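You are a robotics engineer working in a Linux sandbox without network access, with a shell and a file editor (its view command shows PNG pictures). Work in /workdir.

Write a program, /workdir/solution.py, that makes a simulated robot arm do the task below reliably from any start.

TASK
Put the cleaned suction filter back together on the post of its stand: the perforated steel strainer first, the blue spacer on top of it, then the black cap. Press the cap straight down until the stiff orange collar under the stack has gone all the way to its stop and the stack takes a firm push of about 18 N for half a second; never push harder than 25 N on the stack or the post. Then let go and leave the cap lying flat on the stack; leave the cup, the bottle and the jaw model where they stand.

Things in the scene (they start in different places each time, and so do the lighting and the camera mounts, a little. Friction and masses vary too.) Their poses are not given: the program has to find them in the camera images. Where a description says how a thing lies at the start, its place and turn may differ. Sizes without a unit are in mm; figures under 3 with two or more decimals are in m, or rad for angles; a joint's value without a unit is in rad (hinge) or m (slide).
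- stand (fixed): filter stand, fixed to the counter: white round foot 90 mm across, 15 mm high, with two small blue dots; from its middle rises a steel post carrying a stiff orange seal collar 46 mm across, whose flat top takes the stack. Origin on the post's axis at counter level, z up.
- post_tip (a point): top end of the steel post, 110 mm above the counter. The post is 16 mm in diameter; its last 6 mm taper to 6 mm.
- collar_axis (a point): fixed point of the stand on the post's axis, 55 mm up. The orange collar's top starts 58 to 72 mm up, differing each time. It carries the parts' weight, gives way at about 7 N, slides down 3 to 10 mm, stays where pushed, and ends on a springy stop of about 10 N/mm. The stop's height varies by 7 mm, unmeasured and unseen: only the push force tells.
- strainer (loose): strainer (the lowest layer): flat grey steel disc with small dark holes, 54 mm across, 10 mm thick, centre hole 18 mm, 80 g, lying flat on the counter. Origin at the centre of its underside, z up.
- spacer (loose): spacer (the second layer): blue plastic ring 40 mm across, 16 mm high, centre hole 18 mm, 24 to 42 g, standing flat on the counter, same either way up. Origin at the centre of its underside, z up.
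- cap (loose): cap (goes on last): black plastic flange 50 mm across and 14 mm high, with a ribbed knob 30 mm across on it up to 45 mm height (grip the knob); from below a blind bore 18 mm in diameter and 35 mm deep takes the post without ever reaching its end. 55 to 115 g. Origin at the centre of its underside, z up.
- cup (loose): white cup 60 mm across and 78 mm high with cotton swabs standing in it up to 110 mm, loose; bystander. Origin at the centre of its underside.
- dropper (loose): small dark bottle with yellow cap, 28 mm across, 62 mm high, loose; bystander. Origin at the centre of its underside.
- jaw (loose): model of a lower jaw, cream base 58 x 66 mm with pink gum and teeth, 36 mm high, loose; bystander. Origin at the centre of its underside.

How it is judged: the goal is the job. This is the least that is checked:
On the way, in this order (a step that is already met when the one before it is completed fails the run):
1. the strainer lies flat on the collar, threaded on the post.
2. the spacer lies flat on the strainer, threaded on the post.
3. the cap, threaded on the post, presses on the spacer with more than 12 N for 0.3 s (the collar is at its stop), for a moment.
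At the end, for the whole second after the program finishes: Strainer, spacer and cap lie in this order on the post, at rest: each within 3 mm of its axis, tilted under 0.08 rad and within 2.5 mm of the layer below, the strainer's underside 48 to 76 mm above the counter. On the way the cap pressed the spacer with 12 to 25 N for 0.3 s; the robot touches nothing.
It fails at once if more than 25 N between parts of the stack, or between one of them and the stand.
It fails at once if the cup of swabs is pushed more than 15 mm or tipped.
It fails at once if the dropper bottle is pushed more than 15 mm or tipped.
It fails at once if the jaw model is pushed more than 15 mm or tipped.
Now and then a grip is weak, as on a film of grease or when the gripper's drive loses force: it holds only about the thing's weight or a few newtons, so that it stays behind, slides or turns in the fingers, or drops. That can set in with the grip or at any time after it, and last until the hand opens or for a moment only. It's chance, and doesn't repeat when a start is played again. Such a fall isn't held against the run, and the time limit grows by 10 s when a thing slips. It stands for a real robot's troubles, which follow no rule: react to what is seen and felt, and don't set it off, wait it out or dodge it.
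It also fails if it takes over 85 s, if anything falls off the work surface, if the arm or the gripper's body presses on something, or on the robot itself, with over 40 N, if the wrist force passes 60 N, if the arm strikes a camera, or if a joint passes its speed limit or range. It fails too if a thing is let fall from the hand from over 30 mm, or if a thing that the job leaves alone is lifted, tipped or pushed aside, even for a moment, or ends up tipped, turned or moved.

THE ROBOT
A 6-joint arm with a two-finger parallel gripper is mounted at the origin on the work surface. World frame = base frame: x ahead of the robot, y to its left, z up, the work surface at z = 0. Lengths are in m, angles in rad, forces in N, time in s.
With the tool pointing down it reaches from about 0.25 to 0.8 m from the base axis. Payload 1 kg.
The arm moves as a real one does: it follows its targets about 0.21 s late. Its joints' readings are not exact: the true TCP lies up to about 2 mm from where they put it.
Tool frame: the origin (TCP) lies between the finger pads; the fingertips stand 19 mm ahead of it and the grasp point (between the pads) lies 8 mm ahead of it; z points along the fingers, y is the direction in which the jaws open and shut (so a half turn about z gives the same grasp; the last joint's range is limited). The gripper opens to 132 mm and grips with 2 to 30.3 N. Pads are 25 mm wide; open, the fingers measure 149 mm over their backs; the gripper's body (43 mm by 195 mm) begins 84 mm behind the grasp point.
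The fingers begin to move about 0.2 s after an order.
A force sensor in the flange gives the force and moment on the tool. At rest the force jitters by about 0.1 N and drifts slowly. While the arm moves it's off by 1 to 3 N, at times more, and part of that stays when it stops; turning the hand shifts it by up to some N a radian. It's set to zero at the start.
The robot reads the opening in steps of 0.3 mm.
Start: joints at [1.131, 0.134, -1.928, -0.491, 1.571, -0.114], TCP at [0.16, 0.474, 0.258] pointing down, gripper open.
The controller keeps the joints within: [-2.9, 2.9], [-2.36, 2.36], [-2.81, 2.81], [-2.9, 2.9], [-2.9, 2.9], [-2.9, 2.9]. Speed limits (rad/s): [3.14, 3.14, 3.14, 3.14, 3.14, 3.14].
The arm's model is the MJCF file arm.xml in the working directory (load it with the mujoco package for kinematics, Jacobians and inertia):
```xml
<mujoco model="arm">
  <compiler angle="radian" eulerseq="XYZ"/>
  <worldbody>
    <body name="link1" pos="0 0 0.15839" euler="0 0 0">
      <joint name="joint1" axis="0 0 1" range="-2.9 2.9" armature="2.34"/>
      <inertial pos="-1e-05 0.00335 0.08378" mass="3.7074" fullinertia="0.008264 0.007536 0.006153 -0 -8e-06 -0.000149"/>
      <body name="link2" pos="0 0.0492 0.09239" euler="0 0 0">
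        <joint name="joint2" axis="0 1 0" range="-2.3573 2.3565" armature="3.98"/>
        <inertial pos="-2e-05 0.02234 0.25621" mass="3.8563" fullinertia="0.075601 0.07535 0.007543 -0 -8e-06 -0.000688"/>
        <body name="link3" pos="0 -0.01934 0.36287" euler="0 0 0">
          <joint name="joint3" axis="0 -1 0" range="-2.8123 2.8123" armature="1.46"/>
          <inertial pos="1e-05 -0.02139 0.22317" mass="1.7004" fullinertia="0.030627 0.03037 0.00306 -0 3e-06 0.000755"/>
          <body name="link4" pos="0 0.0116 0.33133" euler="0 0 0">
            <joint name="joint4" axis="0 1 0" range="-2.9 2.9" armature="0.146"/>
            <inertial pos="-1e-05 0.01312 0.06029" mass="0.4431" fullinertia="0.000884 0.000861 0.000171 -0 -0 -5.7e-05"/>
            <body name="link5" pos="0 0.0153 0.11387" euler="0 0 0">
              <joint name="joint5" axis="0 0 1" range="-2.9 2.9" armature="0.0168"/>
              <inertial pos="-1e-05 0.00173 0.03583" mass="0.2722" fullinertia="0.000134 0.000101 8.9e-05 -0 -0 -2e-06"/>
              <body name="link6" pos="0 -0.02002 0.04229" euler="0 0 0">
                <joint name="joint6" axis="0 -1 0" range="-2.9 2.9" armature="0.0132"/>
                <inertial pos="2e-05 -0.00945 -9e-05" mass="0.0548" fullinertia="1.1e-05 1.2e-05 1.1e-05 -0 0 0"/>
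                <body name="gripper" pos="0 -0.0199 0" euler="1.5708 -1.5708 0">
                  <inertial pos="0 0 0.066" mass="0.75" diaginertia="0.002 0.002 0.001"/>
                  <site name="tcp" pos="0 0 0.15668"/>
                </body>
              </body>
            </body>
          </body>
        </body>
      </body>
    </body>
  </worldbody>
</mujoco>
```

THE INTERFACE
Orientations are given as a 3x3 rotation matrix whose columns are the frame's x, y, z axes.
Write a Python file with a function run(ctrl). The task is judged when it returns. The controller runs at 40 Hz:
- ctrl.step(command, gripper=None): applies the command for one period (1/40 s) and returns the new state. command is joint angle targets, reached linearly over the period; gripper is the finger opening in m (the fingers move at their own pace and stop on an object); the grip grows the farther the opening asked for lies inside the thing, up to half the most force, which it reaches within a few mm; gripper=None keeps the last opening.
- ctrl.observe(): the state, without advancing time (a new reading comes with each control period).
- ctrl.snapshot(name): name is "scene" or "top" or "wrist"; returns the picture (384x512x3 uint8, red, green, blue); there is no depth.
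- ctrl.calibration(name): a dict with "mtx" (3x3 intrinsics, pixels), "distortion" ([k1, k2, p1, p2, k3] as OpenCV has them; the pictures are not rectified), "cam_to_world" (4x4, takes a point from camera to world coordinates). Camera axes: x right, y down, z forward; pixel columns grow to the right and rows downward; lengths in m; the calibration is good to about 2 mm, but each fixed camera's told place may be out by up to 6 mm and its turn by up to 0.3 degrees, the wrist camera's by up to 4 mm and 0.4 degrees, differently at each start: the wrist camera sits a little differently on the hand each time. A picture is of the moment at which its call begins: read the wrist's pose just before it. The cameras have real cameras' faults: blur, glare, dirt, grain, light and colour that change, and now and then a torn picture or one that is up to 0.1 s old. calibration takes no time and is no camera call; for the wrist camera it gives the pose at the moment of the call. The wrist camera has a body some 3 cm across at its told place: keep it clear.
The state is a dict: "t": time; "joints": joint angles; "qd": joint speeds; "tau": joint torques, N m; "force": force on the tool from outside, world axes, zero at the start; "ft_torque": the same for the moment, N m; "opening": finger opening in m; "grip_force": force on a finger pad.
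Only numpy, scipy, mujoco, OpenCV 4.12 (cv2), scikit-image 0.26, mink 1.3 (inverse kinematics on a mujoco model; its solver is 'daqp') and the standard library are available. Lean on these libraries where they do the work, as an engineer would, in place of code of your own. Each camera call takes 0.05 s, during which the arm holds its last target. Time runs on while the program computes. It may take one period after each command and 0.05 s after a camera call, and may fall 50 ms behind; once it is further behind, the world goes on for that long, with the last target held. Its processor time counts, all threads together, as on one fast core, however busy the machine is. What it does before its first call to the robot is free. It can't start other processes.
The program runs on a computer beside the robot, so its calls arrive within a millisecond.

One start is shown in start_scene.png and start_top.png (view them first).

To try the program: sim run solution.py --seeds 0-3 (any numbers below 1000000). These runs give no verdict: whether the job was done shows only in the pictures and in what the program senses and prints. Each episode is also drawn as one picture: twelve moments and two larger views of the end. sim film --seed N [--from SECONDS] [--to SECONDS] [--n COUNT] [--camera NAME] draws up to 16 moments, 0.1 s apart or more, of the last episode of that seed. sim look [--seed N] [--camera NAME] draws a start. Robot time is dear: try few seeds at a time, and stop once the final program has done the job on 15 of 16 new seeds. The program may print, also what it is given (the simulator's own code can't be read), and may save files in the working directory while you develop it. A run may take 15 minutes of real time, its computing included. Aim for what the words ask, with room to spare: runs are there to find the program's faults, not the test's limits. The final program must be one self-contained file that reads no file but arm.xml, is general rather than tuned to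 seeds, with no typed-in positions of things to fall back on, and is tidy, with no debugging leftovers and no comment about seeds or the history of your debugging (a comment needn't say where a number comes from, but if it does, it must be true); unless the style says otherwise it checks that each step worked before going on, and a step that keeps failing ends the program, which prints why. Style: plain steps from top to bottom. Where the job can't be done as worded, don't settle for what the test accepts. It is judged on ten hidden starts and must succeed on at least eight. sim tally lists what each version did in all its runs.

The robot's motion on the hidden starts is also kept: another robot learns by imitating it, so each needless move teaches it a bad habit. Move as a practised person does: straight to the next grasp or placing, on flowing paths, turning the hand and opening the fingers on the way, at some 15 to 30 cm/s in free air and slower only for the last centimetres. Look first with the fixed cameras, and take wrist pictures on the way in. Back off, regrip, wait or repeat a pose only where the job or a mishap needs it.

View /workdir/start_scene.png

View /workdir/start_top.png

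```bash
cd /workdir; ls -la; sim --help; sim run --help; sim look --help; sim film --help; nproc
```

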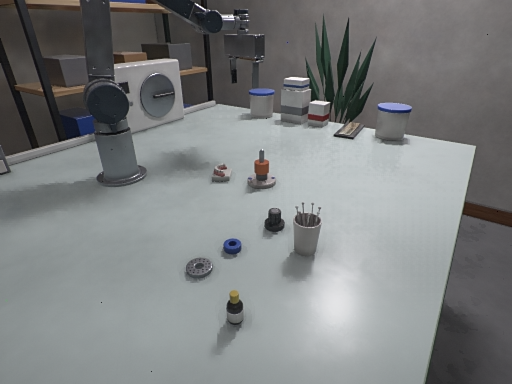

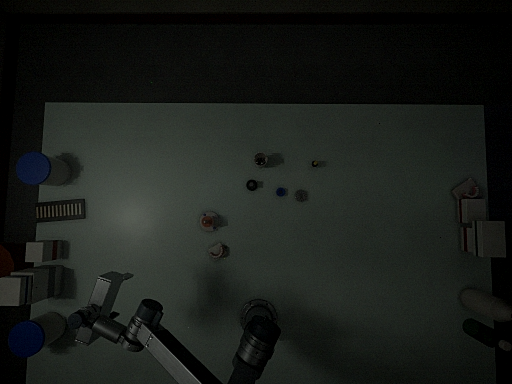

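```text
total 480
drwxr-xr-x  3 agent agent   4096 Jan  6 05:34 .
drwxr-xr-x 23 root  root    4096 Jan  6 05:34 ..
-rw-r--r--  1 agent agent   2076 Jan  1  1970 arm.xml
drwxr-xr-x  2 agent agent   4096 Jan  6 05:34 pics
-rw-r--r--  1 agent agent 206526 Jan  1  1970 start_scene.png
-rw-r--r--  1 agent agent 263235 Jan  1  1970 start_top.png
usage: sim [-h] {run,look,film,tally} ...

positional arguments:
  {run,look,film,tally}

options:
  -h, --help            show this help message and exit
usage: sim run [-h] [--seeds SEEDS] [--film] program

positional arguments:
  program

options:
  -h, --help     show this help message and exit
  --seeds SEEDS
  --film
usage: sim look [-h] [--seed SEED] [--camera CAMERA]

options:
  -h, --help       show this help message and exit
  --seed SEED
  --camera CAMERA
usage: sim film [-h] [--seed SEED] [--from START] [--to STOP] [--n N]
                [--camera CAMERA]

options:
  -h, --help       show this help message and exit
  --seed SEED
  --from START
  --to STOP
  --n N
  --camera CAMERA
4
```

```bash
cd /workdir; mkdir -p d; cat > probe.py <<'E'
import numpy as np, pickle, os
def run(ctrl):
    out={'s':ctrl.observe()}
    for n in ('scene','top','wrist'):
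        out[n]=(ctrl.calibration(n),[ctrl.snapshot(n) for _ in range(3)])
    k=len([f for f in os.listdir('d') if f.startswith('p')])
    pickle.dump(out,open(f'd/p{k:02d}.pkl','wb'))
    if k==0:
        np.set_printoptions(precision=4,suppress=True)
        print(out['s'])
        for n in ('scene','top','wrist'): print(n,out[n][0])
E
time sim run probe.py --seeds 0-7; ls d pics; sim tally
```

```text
seed 0: ran (1.75 s)
  peaks (forces smoothed over 0.04 s; joint_speed as a share of its limit): {'wrist_N': 0.03, 'joint_speed': 0.0}
seed 1: ran (1.75 s)
  peaks (forces smoothed over 0.04 s; joint_speed as a share of its limit): {'wrist_N': 0.03, 'joint_speed': 0.0}
seed 2: ran (1.75 s)
  peaks (forces smoothed over 0.04 s; joint_speed as a share of its limit): {'wrist_N': 0.03, 'joint_speed': 0.0}
seed 3: ran (1.75 s)
  peaks (forces smoothed over 0.04 s; joint_speed as a share of its limit): {'wrist_N': 0.03, 'joint_speed': 0.0}
  printed:
    {'t': 0.0, 'joints': array([ 1.1312,  0.1345, -1.9283, -0.4906,  1.5708, -0.1138]), 'qd': array([-0.0008,  0.0003,  0.0039, -0.0002, -0.0004, -0.0009]), 'tau': array([ -0.0016, -12.3186,  12.6542,  -1.9372,   0.0028,  -0.0012]), 'force': array([0., 0., 0.]), 'ft_torque': array([-0.0082,  0.0013,  0.0063]), 'grip_force': 0.0, 'opening': 0.131688}
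    scene {'mtx': array([[313.136,   0.   , 255.148],
           [  0.   , 312.776, 190.724],
           [  0.   ,   0.   ,   1.   ]]), 'distortion': array([-0.0547,  0.0615,  0.0004,  0.0008, -0.0205]), 'cam_to_world': array([[ 0.7888,  0.3165, -0.5269,  0.9128],
           [ 0.6146, -0.413 ,  0.6721, -0.5056],
           [-0.0049, -0.854 , -0.5203,  0.4562],
           [ 0.    ,  0.    ,  0.    ,  1.    ]])}
    top {'mtx': array([[278.592,   0.   , 259.244],
           [  0.   , 278.592, 194.86 ],
           [  0.   ,   0.   ,   1.   ]]), 'distortion': array([0., 0., 0., 0., 0.]), 'cam_to_world': array([[ 0.0234, -0.9984,  0.0506,  0.4497],
           [-0.9997, -0.0229,  0.0101, -0.0018],
           [-0.0089, -0.0508, -0.9987,  1.2554],
           [ 0.    ,  0.    ,  0.    ,  1.    ]])}
    wrist {'mtx': array([[312.608,   0.   , 253.916],
           [  0.   , 312.192, 192.244],
           [  0.   ,   0.   ,   1.   ]]), 'distortion': array([-0.0522,  0.0589,  0.0002,  0.0008, -0.0194]), 'cam_to_world': array([[ 0.9475, -0.3081, -0.0857,  0.1793],
           [-0.3198, -0.9129, -0.2538,  0.5435],
           [-0.    ,  0.2679, -0.9635,  0.3939],
           [ 0.    ,  0.    ,  0.    ,  1.    ]])}
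seed 4: ran (1.75 s)
  peaks (forces smoothed over 0.04 s; joint_speed as a share of its limit): {'wrist_N': 0.03, 'joint_speed': 0.0}
seed 5: ran (1.75 s)
  peaks (forces smoothed over 0.04 s; joint_speed as a share of its limit): {'wrist_N': 0.03, 'joint_speed': 0.0}
seed 6: ran (1.75 s)
  peaks (forces smoothed over 0.04 s; joint_speed as a share of its limit): {'wrist_N': 0.03, 'joint_speed': 0.0}
seed 7: ran (1.75 s)
  peaks (forces smoothed over 0.04 s; joint_speed as a share of its limit): {'wrist_N': 0.03, 'joint_speed': 0.0}
8 run
d:
p00.pkl
p01.pkl
p02.pkl
p03.pkl
p04.pkl
p05.pkl
p06.pkl
p07.pkl

pics:
version 1, probe.py: 8 runs, on seeds 0-7; peak wrist force 0 N, highest fall 0 mm, largest shift of a thing to be left alone 0 mm
The program as it stands hasn't run.

real	0m11.149s
user	0m0.022s
sys	0m0.017s
```

```bash
cd /workdir; cat > v.py <<'E'
import pickle,numpy as np,cv2,glob
np.set_printoptions(precision=4,suppress=True,linewidth=150)
P=[pickle.load(open(f,'rb')) for f in sorted(glob.glob('d/p*.pkl'))]
for n in ('scene','top','wrist'):
    ims=[p[n][1][0] for p in P]
    cv2.imwrite(f'pics/all_{n}.png',np.vstack([np.hstack(ims[i:i+4]) for i in (0,4)])[...,::-1])
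    for p in P: print(n,p[n][0]['cam_to_world'][:3,3],p[n][0]['cam_to_world'][:3,2],p[n][0]['mtx'][[0,1,0,1],[0,1,2,2]],p[n][0]['distortion'])
E
python v.py
```

View /workdir/pics/all_scene.png

View /workdir/pics/all_top.png

View /workdir/pics/all_wrist.png

```text
scene [ 0.9128 -0.5056  0.4562] [-0.5269  0.6721 -0.5203] [313.136 312.776 255.148 190.724] [-0.0547  0.0615  0.0004  0.0008 -0.0205]
scene [ 0.8942 -0.4963  0.4691] [-0.5156  0.6759 -0.5266] [313.136 312.776 255.148 190.724] [-0.0547  0.0615  0.0004  0.0008 -0.0205]
scene [ 0.897  -0.5177  0.4307] [-0.5166  0.7116 -0.4762] [313.136 312.776 255.148 190.724] [-0.0547  0.0615  0.0004  0.0008 -0.0205]
scene [ 0.9135 -0.4902  0.4549] [-0.5362  0.6622 -0.5234] [313.136 312.776 255.148 190.724] [-0.0547  0.0615  0.0004  0.0008 -0.0205]
scene [ 0.9103 -0.4805  0.4558] [-0.5508  0.673  -0.4936] [313.136 312.776 255.148 190.724] [-0.0547  0.0615  0.0004  0.0008 -0.0205]
scene [ 0.8959 -0.5021  0.4616] [-0.5135  0.6919 -0.5076] [313.136 312.776 255.148 190.724] [-0.0547  0.0615  0.0004  0.0008 -0.0205]
scene [ 0.9005 -0.5085  0.455 ] [-0.5084  0.7    -0.5016] [313.136 312.776 255.148 190.724] [-0.0547  0.0615  0.0004  0.0008 -0.0205]
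scene [ 0.8885 -0.5135  0.4301] [-0.5117  0.7045 -0.4918] [313.136 312.776 255.148 190.724] [-0.0547  0.0615  0.0004  0.0008 -0.0205]
top [ 0.4497 -0.0018  1.2554] [ 0.0506  0.0101 -0.9987] [278.592 278.592 259.244 194.86 ] [0. 0. 0. 0. 0.]
top [ 0.4428 -0.0125  1.2281] [ 0.0756 -0.0027 -0.9971] [278.592 278.592 259.244 194.86 ] [0. 0. 0. 0. 0.]
top [ 0.4253 -0.0019  1.2492] [ 0.0854  0.0007 -0.9963] [278.592 278.592 259.244 194.86 ] [0. 0. 0. 0. 0.]
top [0.4367 0.015  1.2545] [ 0.0809 -0.0246 -0.9964] [278.592 278.592 259.244 194.86 ] [0. 0. 0. 0. 0.]
top [ 0.4263 -0.0151  1.2526] [ 0.0889  0.016  -0.9959] [278.592 278.592 259.244 194.86 ] [0. 0. 0. 0. 0.]
top [ 0.4624 -0.0161  1.2427] [ 0.0594 -0.0017 -0.9982] [278.592 278.592 259.244 194.86 ] [0. 0. 0. 0. 0.]
top [0.4352 0.0099 1.2403] [ 0.0706 -0.0186 -0.9973] [278.592 278.592 259.244 194.86 ] [0. 0. 0. 0. 0.]
top [ 0.4221 -0.0114  1.2332] [ 0.0879  0.0167 -0.996 ] [278.592 278.592 259.244 194.86 ] [0. 0. 0. 0. 0.]
wrist [0.1793 0.5435 0.3939] [-0.0857 -0.2538 -0.9635] [312.608 312.192 253.916 192.244] [-0.0522  0.0589  0.0002  0.0008 -0.0194]
wrist [0.1793 0.5435 0.3939] [-0.0857 -0.2538 -0.9635] [312.608 312.192 253.916 192.244] [-0.0522  0.0589  0.0002  0.0008 -0.0194]
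wrist [0.1793 0.5435 0.3939] [-0.0857 -0.2538 -0.9635] [312.608 312.192 253.916 192.244] [-0.0522  0.0589  0.0002  0.0008 -0.0194]
wrist [0.1793 0.5435 0.3939] [-0.0857 -0.2538 -0.9635] [312.608 312.192 253.916 192.244] [-0.0522  0.0589  0.0002  0.0008 -0.0194]
wrist [0.1793 0.5435 0.3939] [-0.0857 -0.2538 -0.9635] [312.608 312.192 253.916 192.244] [-0.0522  0.0589  0.0002  0.0008 -0.0194]
wrist [0.1793 0.5435 0.3939] [-0.0857 -0.2538 -0.9635] [312.608 312.192 253.916 192.244] [-0.0522  0.0589  0.0002  0.0008 -0.0194]
wrist [0.1793 0.5435 0.3939] [-0.0857 -0.2538 -0.9635] [312.608 312.192 253.916 192.244] [-0.0522  0.0589  0.0002  0.0008 -0.0194]
wrist [0.1793 0.5435 0.3939] [-0.0857 -0.2538 -0.9635] [312.608 312.192 253.916 192.244] [-0.0522  0.0589  0.0002  0.0008 -0.0194]
```

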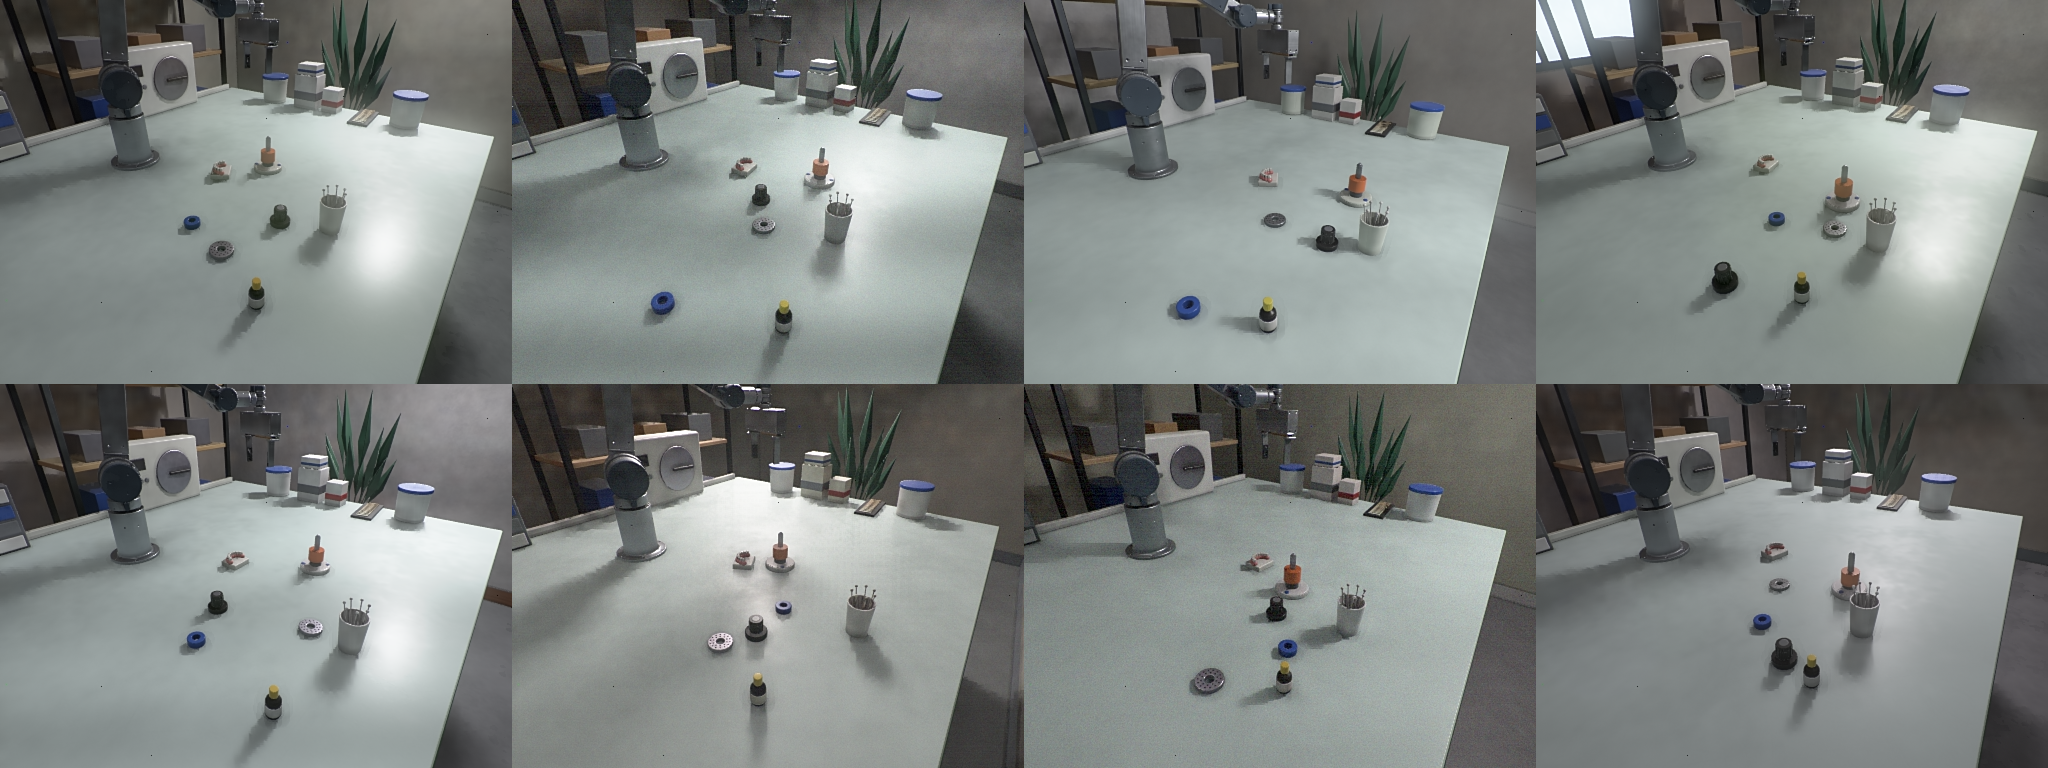

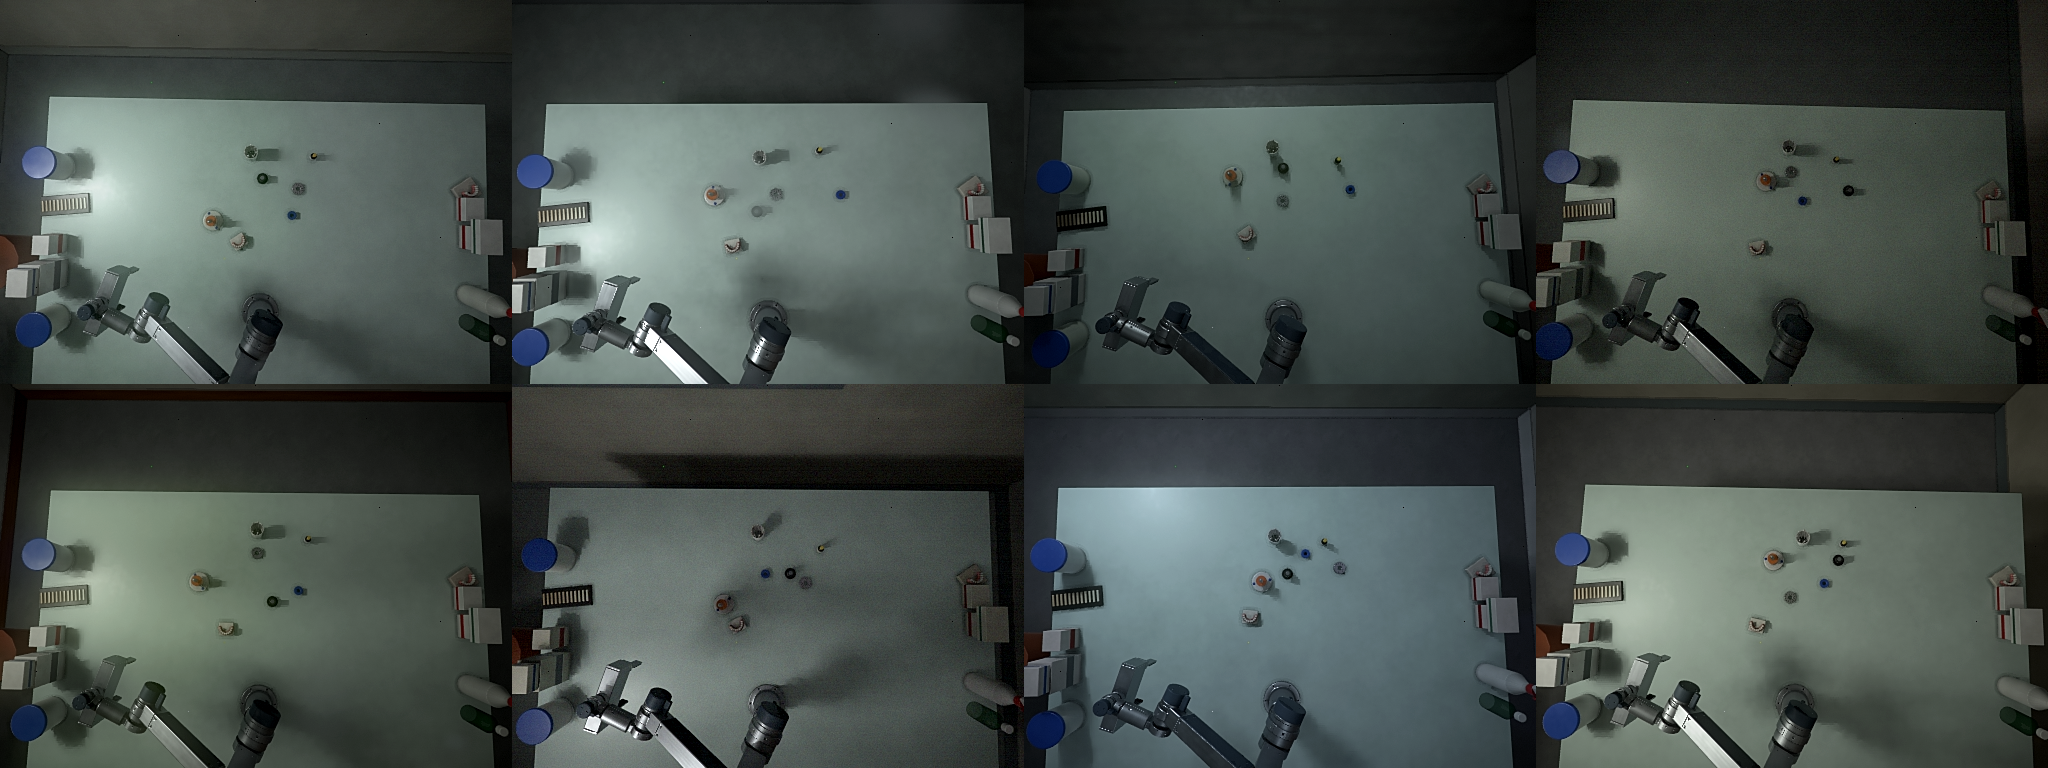

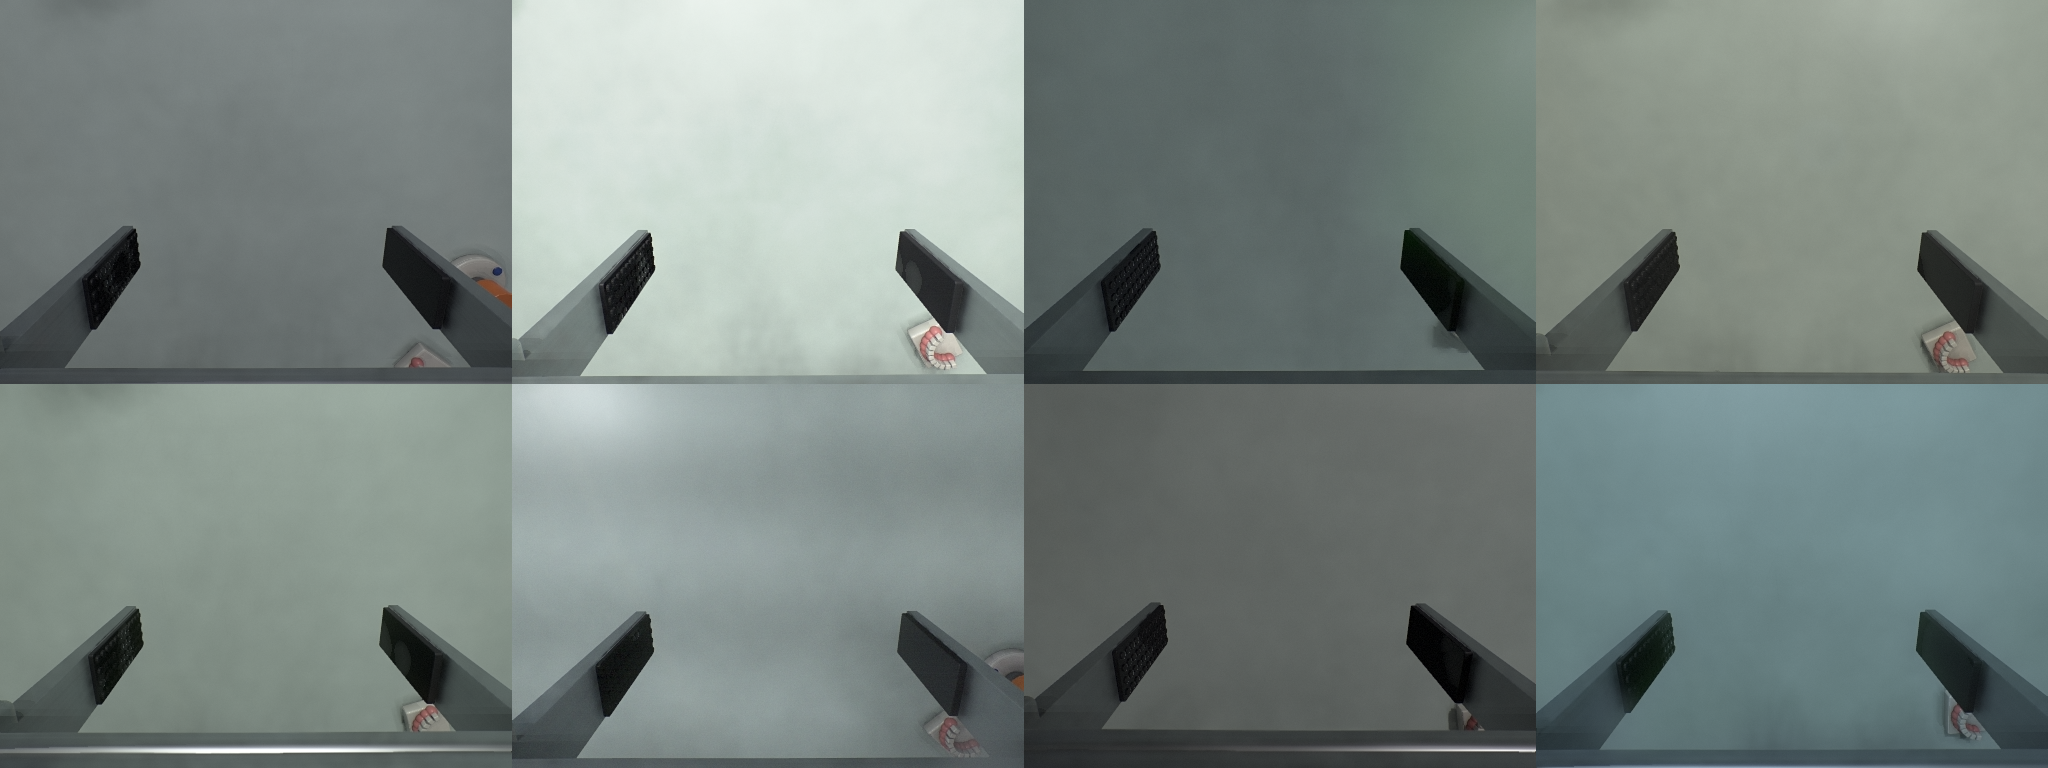

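```bash
cd /workdir; cat > v.py <<'E'
import pickle,numpy as np,cv2,glob,mujoco
np.set_printoptions(precision=4,suppress=True,linewidth=150)
P=[pickle.load(open(f,'rb')) for f in sorted(glob.glob('d/p*.pkl'))]
ims=[cv2.resize(p['scene'][1][0][130:345,130:390],None,fx=3,fy=3,interpolation=cv2.INTER_CUBIC) for p in P]
cv2.imwrite('pics/a.png',np.vstack([np.hstack([ims[i] for i in r]) for r in ((1,3),(5,7))])[...,::-1])
ims=[cv2.resize(p['top'][1][0][125:265,180:350],None,fx=3,fy=3,interpolation=cv2.INTER_CUBIC) for p in P]
cv2.imwrite('pics/b.png',np.vstack([np.hstack(ims[i:i+4]) for i in (0,4)])[...,::-1])
m=mujoco.MjModel.from_xml_path('arm.xml');d=mujoco.MjData(m)
for p in P[:3]:
    d.qpos[:]=p['s']['joints'];mujoco.mj_kinematics(m,d)
    T=np.eye(4);T[:3,:3]=d.site_xmat[0].reshape(3,3);T[:3,3]=d.site_xpos[0]
    print(p['s']['joints'],T,np.linalg.inv(T)@p['wrist'][0]['cam_to_world'],sep='\n')
E
python v.py; sim look --seed 1; ls pics
```

View /workdir/pics/a.png

View /workdir/pics/b.png

```text
[ 1.1312  0.1345 -1.9283 -0.4906  1.5708 -0.1138]
[[ 0.3201  0.9474 -0.0006  0.16  ]
 [ 0.9474 -0.3201 -0.0013  0.4735]
 [-0.0014 -0.0002 -1.      0.257 ]
 [ 0.      0.      0.      1.    ]]
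[[ 0.0003 -0.9638 -0.2666  0.0723]
 [ 1.      0.0003  0.0002 -0.0041]
 [-0.0002 -0.2666  0.9638 -0.137 ]
 [ 0.      0.      0.      1.    ]]
[ 1.1312  0.1345 -1.9283 -0.4906  1.5708 -0.1138]
[[ 0.3201  0.9474 -0.0006  0.16  ]
 [ 0.9474 -0.3201 -0.0012  0.4735]
 [-0.0014 -0.0002 -1.      0.257 ]
 [ 0.      0.      0.      1.    ]]
[[ 0.0003 -0.9638 -0.2666  0.0723]
 [ 1.      0.0003  0.0002 -0.0041]
 [-0.0002 -0.2666  0.9638 -0.137 ]
 [ 0.      0.      0.      1.    ]]
[ 1.1312  0.1345 -1.9283 -0.4906  1.5708 -0.1138]
[[ 0.3201  0.9474 -0.0006  0.16  ]
 [ 0.9474 -0.3201 -0.0013  0.4735]
 [-0.0014 -0.0002 -1.      0.257 ]
 [ 0.      0.      0.      1.    ]]
[[ 0.0003 -0.9638 -0.2666  0.0723]
 [ 1.      0.0003  0.0002 -0.0041]
 [-0.0002 -0.2666  0.9638 -0.137 ]
 [ 0.      0.      0.      1.    ]]
picture: /workdir/pics/look_1.png
a.png
all_scene.png
all_top.png
all_wrist.png
b.png
look_1.png
```

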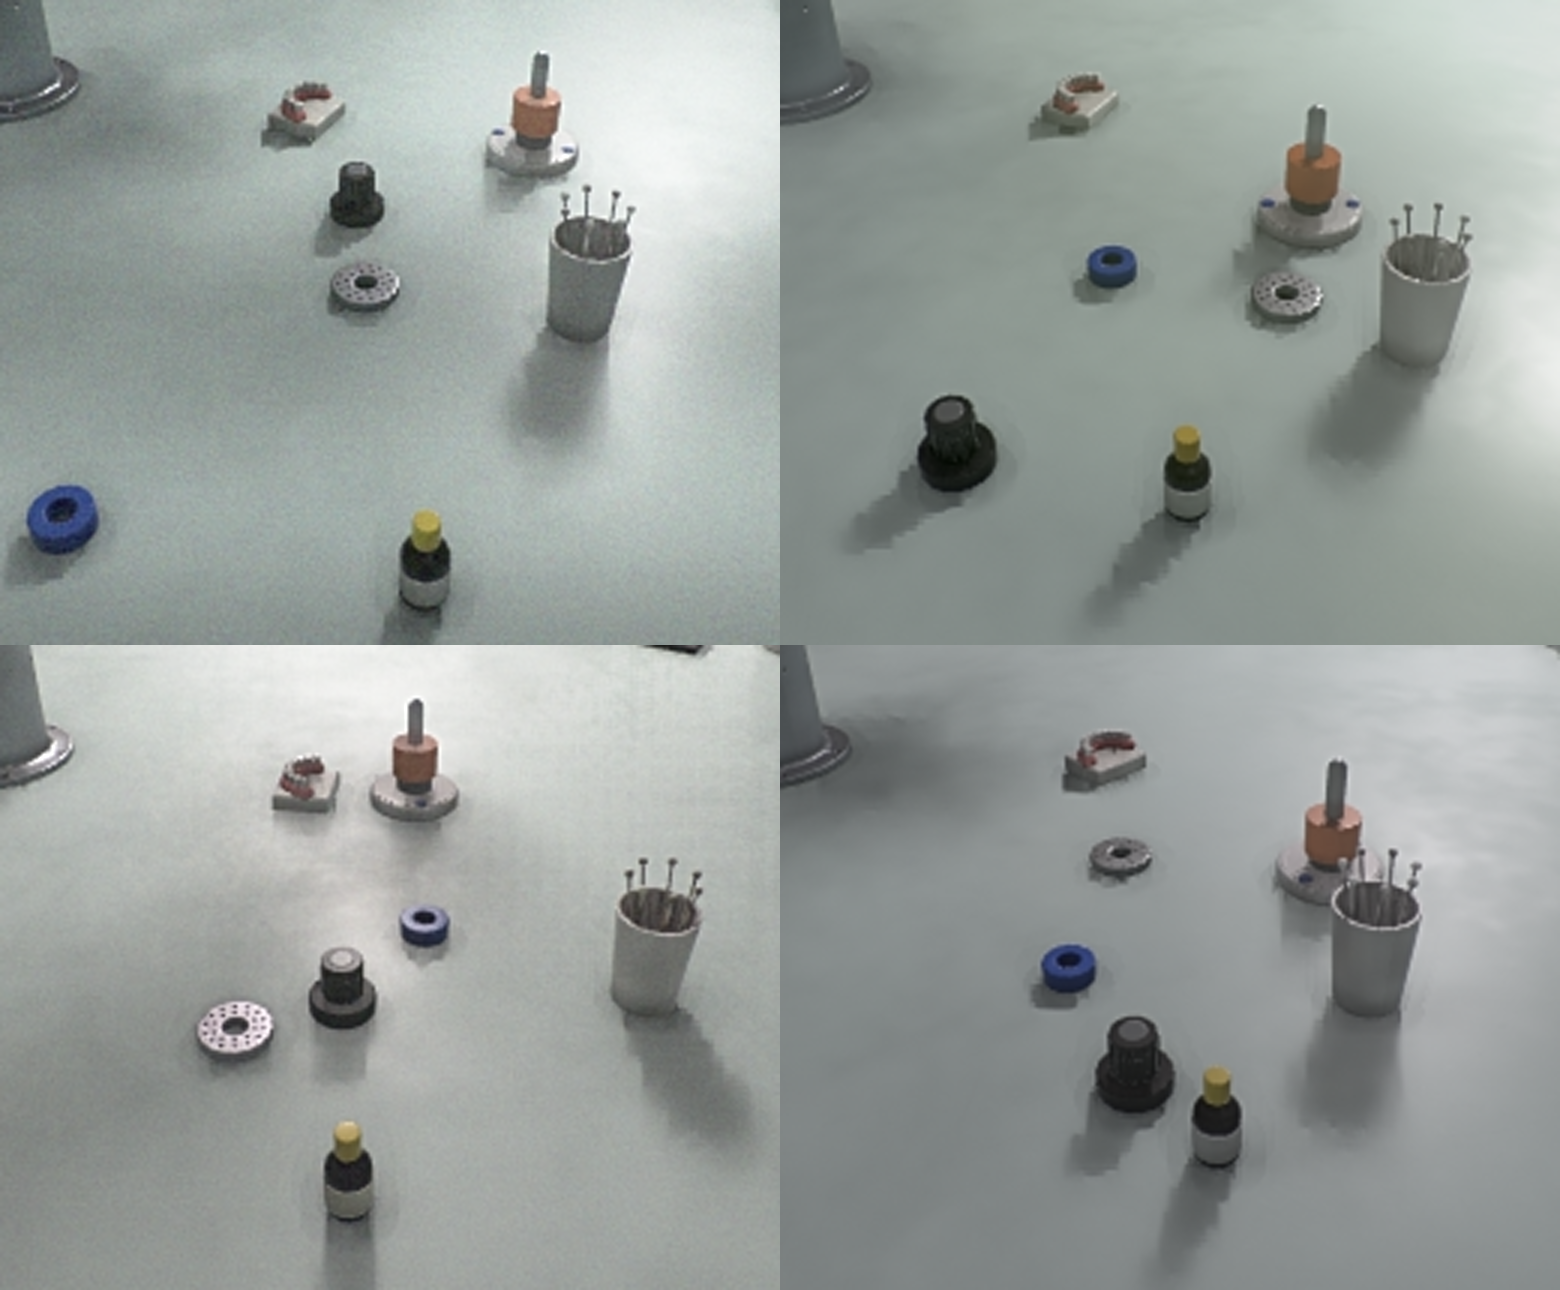

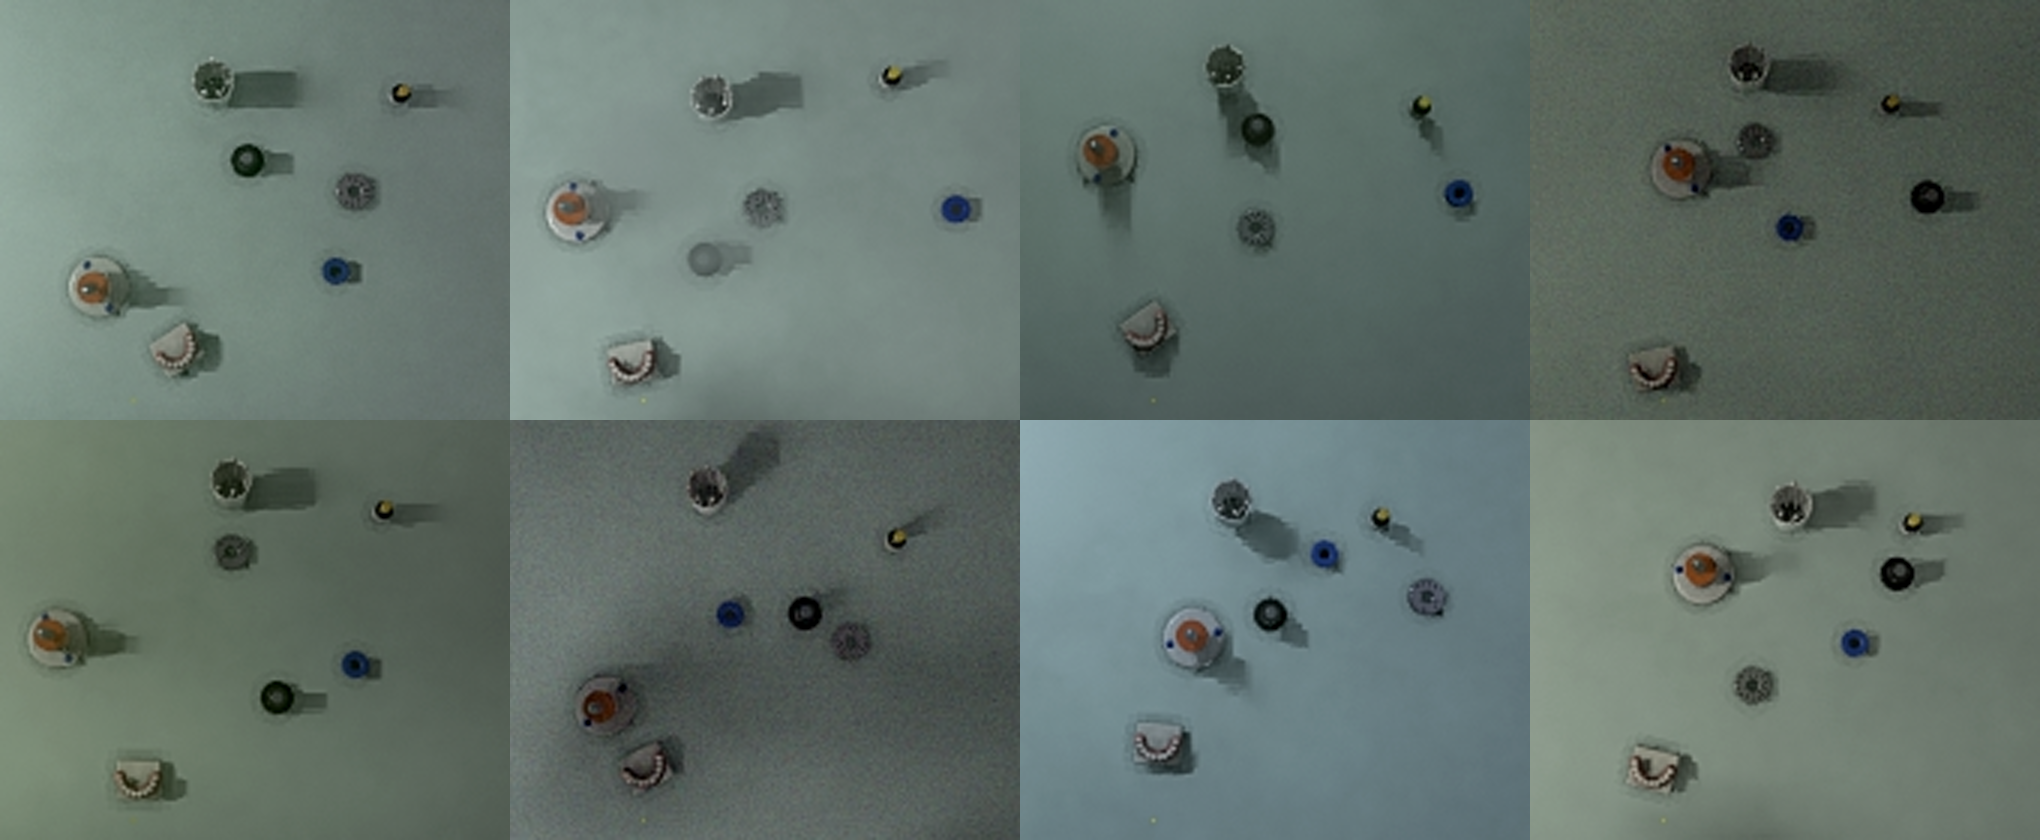

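```bash
cd /workdir; cat > coarse.py <<'E'
import cv2, numpy as np
cv2.setNumThreads(1)
MM=1e-3
class View:
    def __init__(self, image, calibration):
        self.image=image.astype(np.float32)
        self.mtx=np.array(calibration["mtx"]); self.dist=np.array(calibration["distortion"]); self.pose=np.array(calibration["cam_to_world"])
    def project(self, points, pose=None):
        pose=self.pose if pose is None else pose
        p=(points-pose[:3,3])@pose[:3,:3]
        depth=np.maximum(p[...,2],1e-3)
        x,y=np.clip(p[...,0]/depth,-1.1,1.1),np.clip(p[...,1]/depth,-0.9,0.9)
        k1,k2,p1,p2,k3=self.dist
        r2=x*x+y*y
        radial=1+r2*(k1+r2*(k2+r2*k3))
        u=x*radial+2*p1*x*y+p2*(r2+2*x*x); v=y*radial+p1*(r2+2*y*y)+2*p2*x*y
        return np.stack([self.mtx[0,0]*u+self.mtx[0,2],self.mtx[1,1]*v+self.mtx[1,2]],-1)
def sample(image,pixels):
    return cv2.remap(image,pixels.astype(np.float32),None,cv2.INTER_LINEAR,borderMode=cv2.BORDER_REPLICATE)
def plane(xs,ys,z):
    x,y=np.meshgrid(xs,ys,indexing='ij'); return np.stack([x,y,np.full_like(x,z)],-1)
def circle_score(flat,radius,soft):
    gx=cv2.Sobel(flat,cv2.CV_32F,1,0)/8; gy=cv2.Sobel(flat,cv2.CV_32F,0,1)/8
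    mean=np.full((1,3),1/3,np.float32)
    xx,yy,xy=(cv2.transform(a,mean) for a in (gx*gx,gy*gy,gx*gy))
    norm=xx+yy+soft**2
    n=int(radius+2); y,x=np.mgrid[-n:n+1,-n:n+1]
    ring=np.maximum(0,1-np.abs(np.hypot(x,y)-radius)); ring/=ring.sum(); a=2*np.arctan2(y,x)
    return cv2.filter2D((xx-yy)/norm,-1,ring*np.cos(a))+cv2.filter2D(2*xy/norm,-1,ring*np.sin(a))
def disc(radius):
    n=int(radius); y,x=np.mgrid[-n:n+1,-n:n+1]; return (np.hypot(x,y)<=radius).astype(np.uint8)
def relative(image):
    small=cv2.resize(image,None,fx=.25,fy=.25,interpolation=cv2.INTER_AREA).astype(np.uint8)
    back=cv2.GaussianBlur(cv2.medianBlur(small,17).astype(np.float32),(0,0),2)
    return (image+2)/(cv2.resize(back,image.shape[1::-1])+2)
def colours(rel):
    r,g,b=cv2.split(cv2.GaussianBlur(rel,(0,0),0.7)); s=(r+g+b)/3; n=s+0.15
    ramp=lambda v,lo,hi: np.clip((v-lo)/(hi-lo),0,1)
    return dict(blue=ramp((b-np.maximum(r,g))/n,.1,.35),
      orange=ramp((r-g)/n,.2,.45)*ramp((g-b)/n,.03,.12),
      yellow=ramp((np.minimum(r,g)-b)/n,.2,.45)*ramp((r-g)/n,.45,.3),
      pink=ramp((r-g)/n,.15,.4)*ramp((g-b)/n,.18,.08),
      black=ramp(s,.55,.3)*ramp((b-r)/n,.4,.2),
      grey=ramp(cv2.blur(np.abs(s-cv2.GaussianBlur(s,(0,0),1.5)),(3,3)),.01,.04)*ramp(s,.25,.45)*ramp(np.abs(r-b)/n,.35,.2))
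THINGS={ # circles (r,h), colour, colour disc (r,h), keepout radius
 'stand':([(45,15),(23,65)],'orange',(18,55),45),
 'spacer':([(20,16),(9,16)],'blue',(19,10),20),
 'dropper':([],'yellow',(7,56),14),
 'cap':([(25,14),(15,45)],'black',(22,12),25),
 'jaw':([],'pink',(25,22),45),
 'cup':([(30,78)],'grey',(28,78),30),
 'strainer':([(27,10),(9,10)],'grey',(26,10),27)}
CELL=2.5*MM
XS=np.arange(0.12,0.82,CELL); YS=np.arange(-0.5,0.5,CELL)
def survey(views):
    prep=[]
    for v in views:
        rel=relative(v.image); prep.append((v,rel,colours(rel)))
    g=plane(XS,YS,0)[...,:2]; reach=np.linalg.norm(g,axis=-1)
    free=(reach>0.22)&(reach<0.85)
    out={}
    def pix(v,h):
        return v.project(plane(XS,YS,h*MM).astype(np.float32),v.pose.astype(np.float32))
    for name,(circles,col,(cr,ch),rad) in THINGS.items():
        maps=[]
        for v,rel,cols in prep:
            k=disc(cr*MM/CELL)
            s=cv2.filter2D(sample(cols[col],pix(v,ch)),-1,k/k.sum())
            if circles:
                e=np.mean([circle_score(sample(rel,pix(v,h)),r*MM/CELL,0.02) for r,h in circles],0)
                w=.3 if col=='grey' else .6
                s=w*s+(1-w)*e
            maps.append(s)
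        k=disc(9*MM/CELL)
        tot=np.mean([cv2.dilate(m,k) for m in maps],0)*free
        i=np.unravel_index(tot.argmax(),tot.shape)
        dist=np.linalg.norm(g-g[i],axis=-1)
        near=dist<12*MM
        ps=[g[np.unravel_index((m*near).argmax(),m.shape)] for m in maps]
        p=np.mean(ps,0)
        out[name]=(p,tot[i],(tot*(dist>0.04)).max(),ps[0]-ps[1],[(m*near).max() for m in maps])
        free&=np.linalg.norm(g-p,axis=-1)>(rad+15)*MM
    return out
if __name__=='__main__':
    import pickle,glob,time
    np.set_printoptions(precision=3,suppress=True)
    ims=[]
    for f in sorted(glob.glob('d/p*.pkl')):
        p=pickle.load(open(f,'rb')); t=time.process_time()
        vs=[View(np.median(p[n][1],0),p[n][0]) for n in ('scene','top')]
        o=survey(vs); print(f,time.process_time()-t)
        im=vs[0].image.astype(np.uint8).copy()
        for n,(xy,s,s2,d,e) in o.items():
            print(f'  {n:9s}',xy,'%.2f %.2f'%(s,s2),d*1000,np.array(e))
            u=vs[0].project(np.r_[xy,0]).astype(int); cv2.putText(im,n,(int(u[0]),int(u[1])),0,.4,(255,0,0)); cv2.circle(im,(int(u[0]),int(u[1])),2,(255,0,0))
        ims.append(im)
    cv2.imwrite('pics/a.png',np.vstack([np.hstack(ims[i:i+4]) for i in range(0,len(ims),4)])[...,::-1])
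E
python coarse.py
```

View /workdir/pics/a.png

```text
d/p00.pkl 0.42012615300000006
  stand     [0.399 0.213] 0.43 0.12 [ 2.5 -5. ] [0.272 0.581]
  spacer    [ 0.428 -0.131] 0.78 0.21 [0.  2.5] [0.787 0.778]
  dropper   [ 0.689 -0.221] 0.66 0.00 [2.5 2.5] [0.791 0.521]
  cap       [0.586 0.001] 0.76 0.26 [2.5 2.5] [0.718 0.796]
  jaw       [0.349 0.276] 0.11 0.08 [ 2.5 12.5] [0.225 0.   ]
  cup       [0.694 0.05 ] 0.67 0.45 [2.5 0. ] [0.6   0.748]
  strainer  [ 0.546 -0.157] 0.74 0.42 [2.5 0. ] [0.769 0.717]
d/p01.pkl 0.3987884420000001
  stand     [0.53  0.238] 0.41 0.14 [-10.   5.] [0.27  0.545]
  spacer    [ 0.53  -0.317] 0.92 0.17 [-10.   0.] [0.927 0.915]
  dropper   [ 0.723 -0.225] 0.82 0.00 [-5.  0.] [0.89  0.746]
  cap       [0.459 0.051] 0.51 0.20 [-12.5   7.5] [0.78  0.249]
  jaw       [0.496 0.296] 0.15 0.08 [-2.5  7.5] [0.299 0.   ]
  cup       [0.686 0.035] 0.65 0.53 [-7.5  5. ] [0.658 0.643]
  strainer  [ 0.533 -0.031] 0.65 0.50 [-10.    2.5] [0.792 0.515]
d/p02.pkl 0.4136111390000001
  stand     [0.621 0.219] 0.72 0.33 [ 7.5 -7.5] [0.734 0.713]
  spacer    [ 0.556 -0.304] 0.93 0.19 [  7.5 -12.5] [0.926 0.931]
  dropper   [ 0.683 -0.25 ] 0.86 0.00 [ 10. -15.] [0.923 0.817]
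  cap       [ 0.659 -0.009] 0.81 0.30 [  7.5 -12.5] [0.814 0.807]
  jaw       [0.368 0.153] 0.14 0.12 [ 10. -20.] [0.246 0.049]
  cup       [0.736 0.035] 0.65 0.47 [  7.5 -15. ] [0.629 0.691]
  strainer  [ 0.513 -0.002] 0.68 0.35 [ 10. -15.] [0.626 0.777]
d/p03.pkl 0.4275059259999998
  stand     [0.594 0.116] 0.56 0.22 [-7.5 -2.5] [0.382 0.744]
  spacer    [ 0.509 -0.045] 0.83 0.23 [-7.5  0. ] [0.768 0.902]
  dropper   [ 0.693 -0.192] 0.87 0.00 [-5.  0.] [0.839 0.896]
  cap       [ 0.56  -0.252] 0.84 0.27 [-10.   0.] [0.833 0.841]
  jaw       [0.299 0.139] 0.09 0.06 [-7.5  2.5] [0.056 0.115]
  cup       [0.736 0.019] 0.66 0.54 [-2.5 -2.5] [0.664 0.649]
  strainer  [0.639 0.008] 0.70 0.33 [-7.5  0. ] [0.726 0.683]
d/p04.pkl 0.3851174689999999
  stand     [0.521 0.278] 0.54 0.25 [-2.5  5. ] [0.451 0.621]
  spacer    [ 0.488 -0.166] 0.90 0.23 [0.  2.5] [0.915 0.877]
  dropper   [ 0.716 -0.206] 0.67 0.05 [2.5 2.5] [0.708 0.626]
  cap       [ 0.436 -0.051] 0.84 0.29 [-2.5  2.5] [0.826 0.858]
  jaw       [0.48  0.351] 0.24 0.18 [ 5.  12.5] [0.474 0.   ]
  cup       [0.746 0.021] 0.69 0.40 [7.5 2.5] [0.687 0.685]
  strainer  [0.656 0.023] 0.78 0.45 [-2.5  5. ] [0.802 0.766]
d/p05.pkl 0.38458249899999997
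  stand     [0.425 0.19 ] 0.47 0.15 [5. 5.] [0.224 0.724]
  spacer    [0.56  0.013] 0.68 0.26 [0. 5.] [0.465 0.904]
  dropper   [ 0.673 -0.231] 0.59 0.00 [5.  2.5] [0.42  0.765]
  cap       [ 0.561 -0.096] 0.74 0.30 [2.5 2.5] [0.69  0.799]
  jaw       [0.4   0.233] 0.15 0.05 [0. 0.] [0.273 0.041]
  cup       [0.731 0.046] 0.71 0.41 [7.5 2.5] [0.775 0.639]
  strainer  [ 0.521 -0.167] 0.82 0.47 [2.5 5. ] [0.937 0.708]
d/p06.pkl 0.383239267
  stand     [0.514 0.081] 0.76 0.36 [ 2.5 -2.5] [0.77  0.748]
  spacer    [ 0.636 -0.111] 0.94 0.22 [ 2.5 -2.5] [0.949 0.923]
  dropper   [ 0.685 -0.194] 0.70 0.00 [ 5.  -2.5] [0.85  0.553]
  cap       [ 0.545 -0.03 ] 0.81 0.29 [0. 0.] [0.806 0.821]
  jaw       [0.356 0.138] 0.17 0.10 [-2.5 20. ] [0.298 0.047]
  cup       [0.704 0.021] 0.65 0.41 [-2.5 -2.5] [0.614 0.696]
  strainer  [ 0.571 -0.262] 0.77 0.35 [ 2.5 -5. ] [0.825 0.714]
d/p07.pkl 0.41068838099999994
  stand     [0.611 0.104] 0.50 0.13 [ 7.5 -7.5] [0.227 0.775]
  spacer    [ 0.515 -0.114] 0.94 0.24 [0.  2.5] [0.955 0.934]
  dropper   [ 0.691 -0.195] 0.62 0.00 [2.5 0. ] [0.629 0.617]
  cap       [ 0.619 -0.175] 0.82 0.26 [2.5 0. ] [0.814 0.816]
  jaw       [0.595 0.15 ] 0.13 0.12 [0. 0.] [0.248 0.018]
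  cup       [ 0.7   -0.015] 0.71 0.60 [5. 0.] [0.696 0.724]
  strainer  [0.45  0.033] 0.81 0.52 [0. 5.] [0.821 0.796]
```

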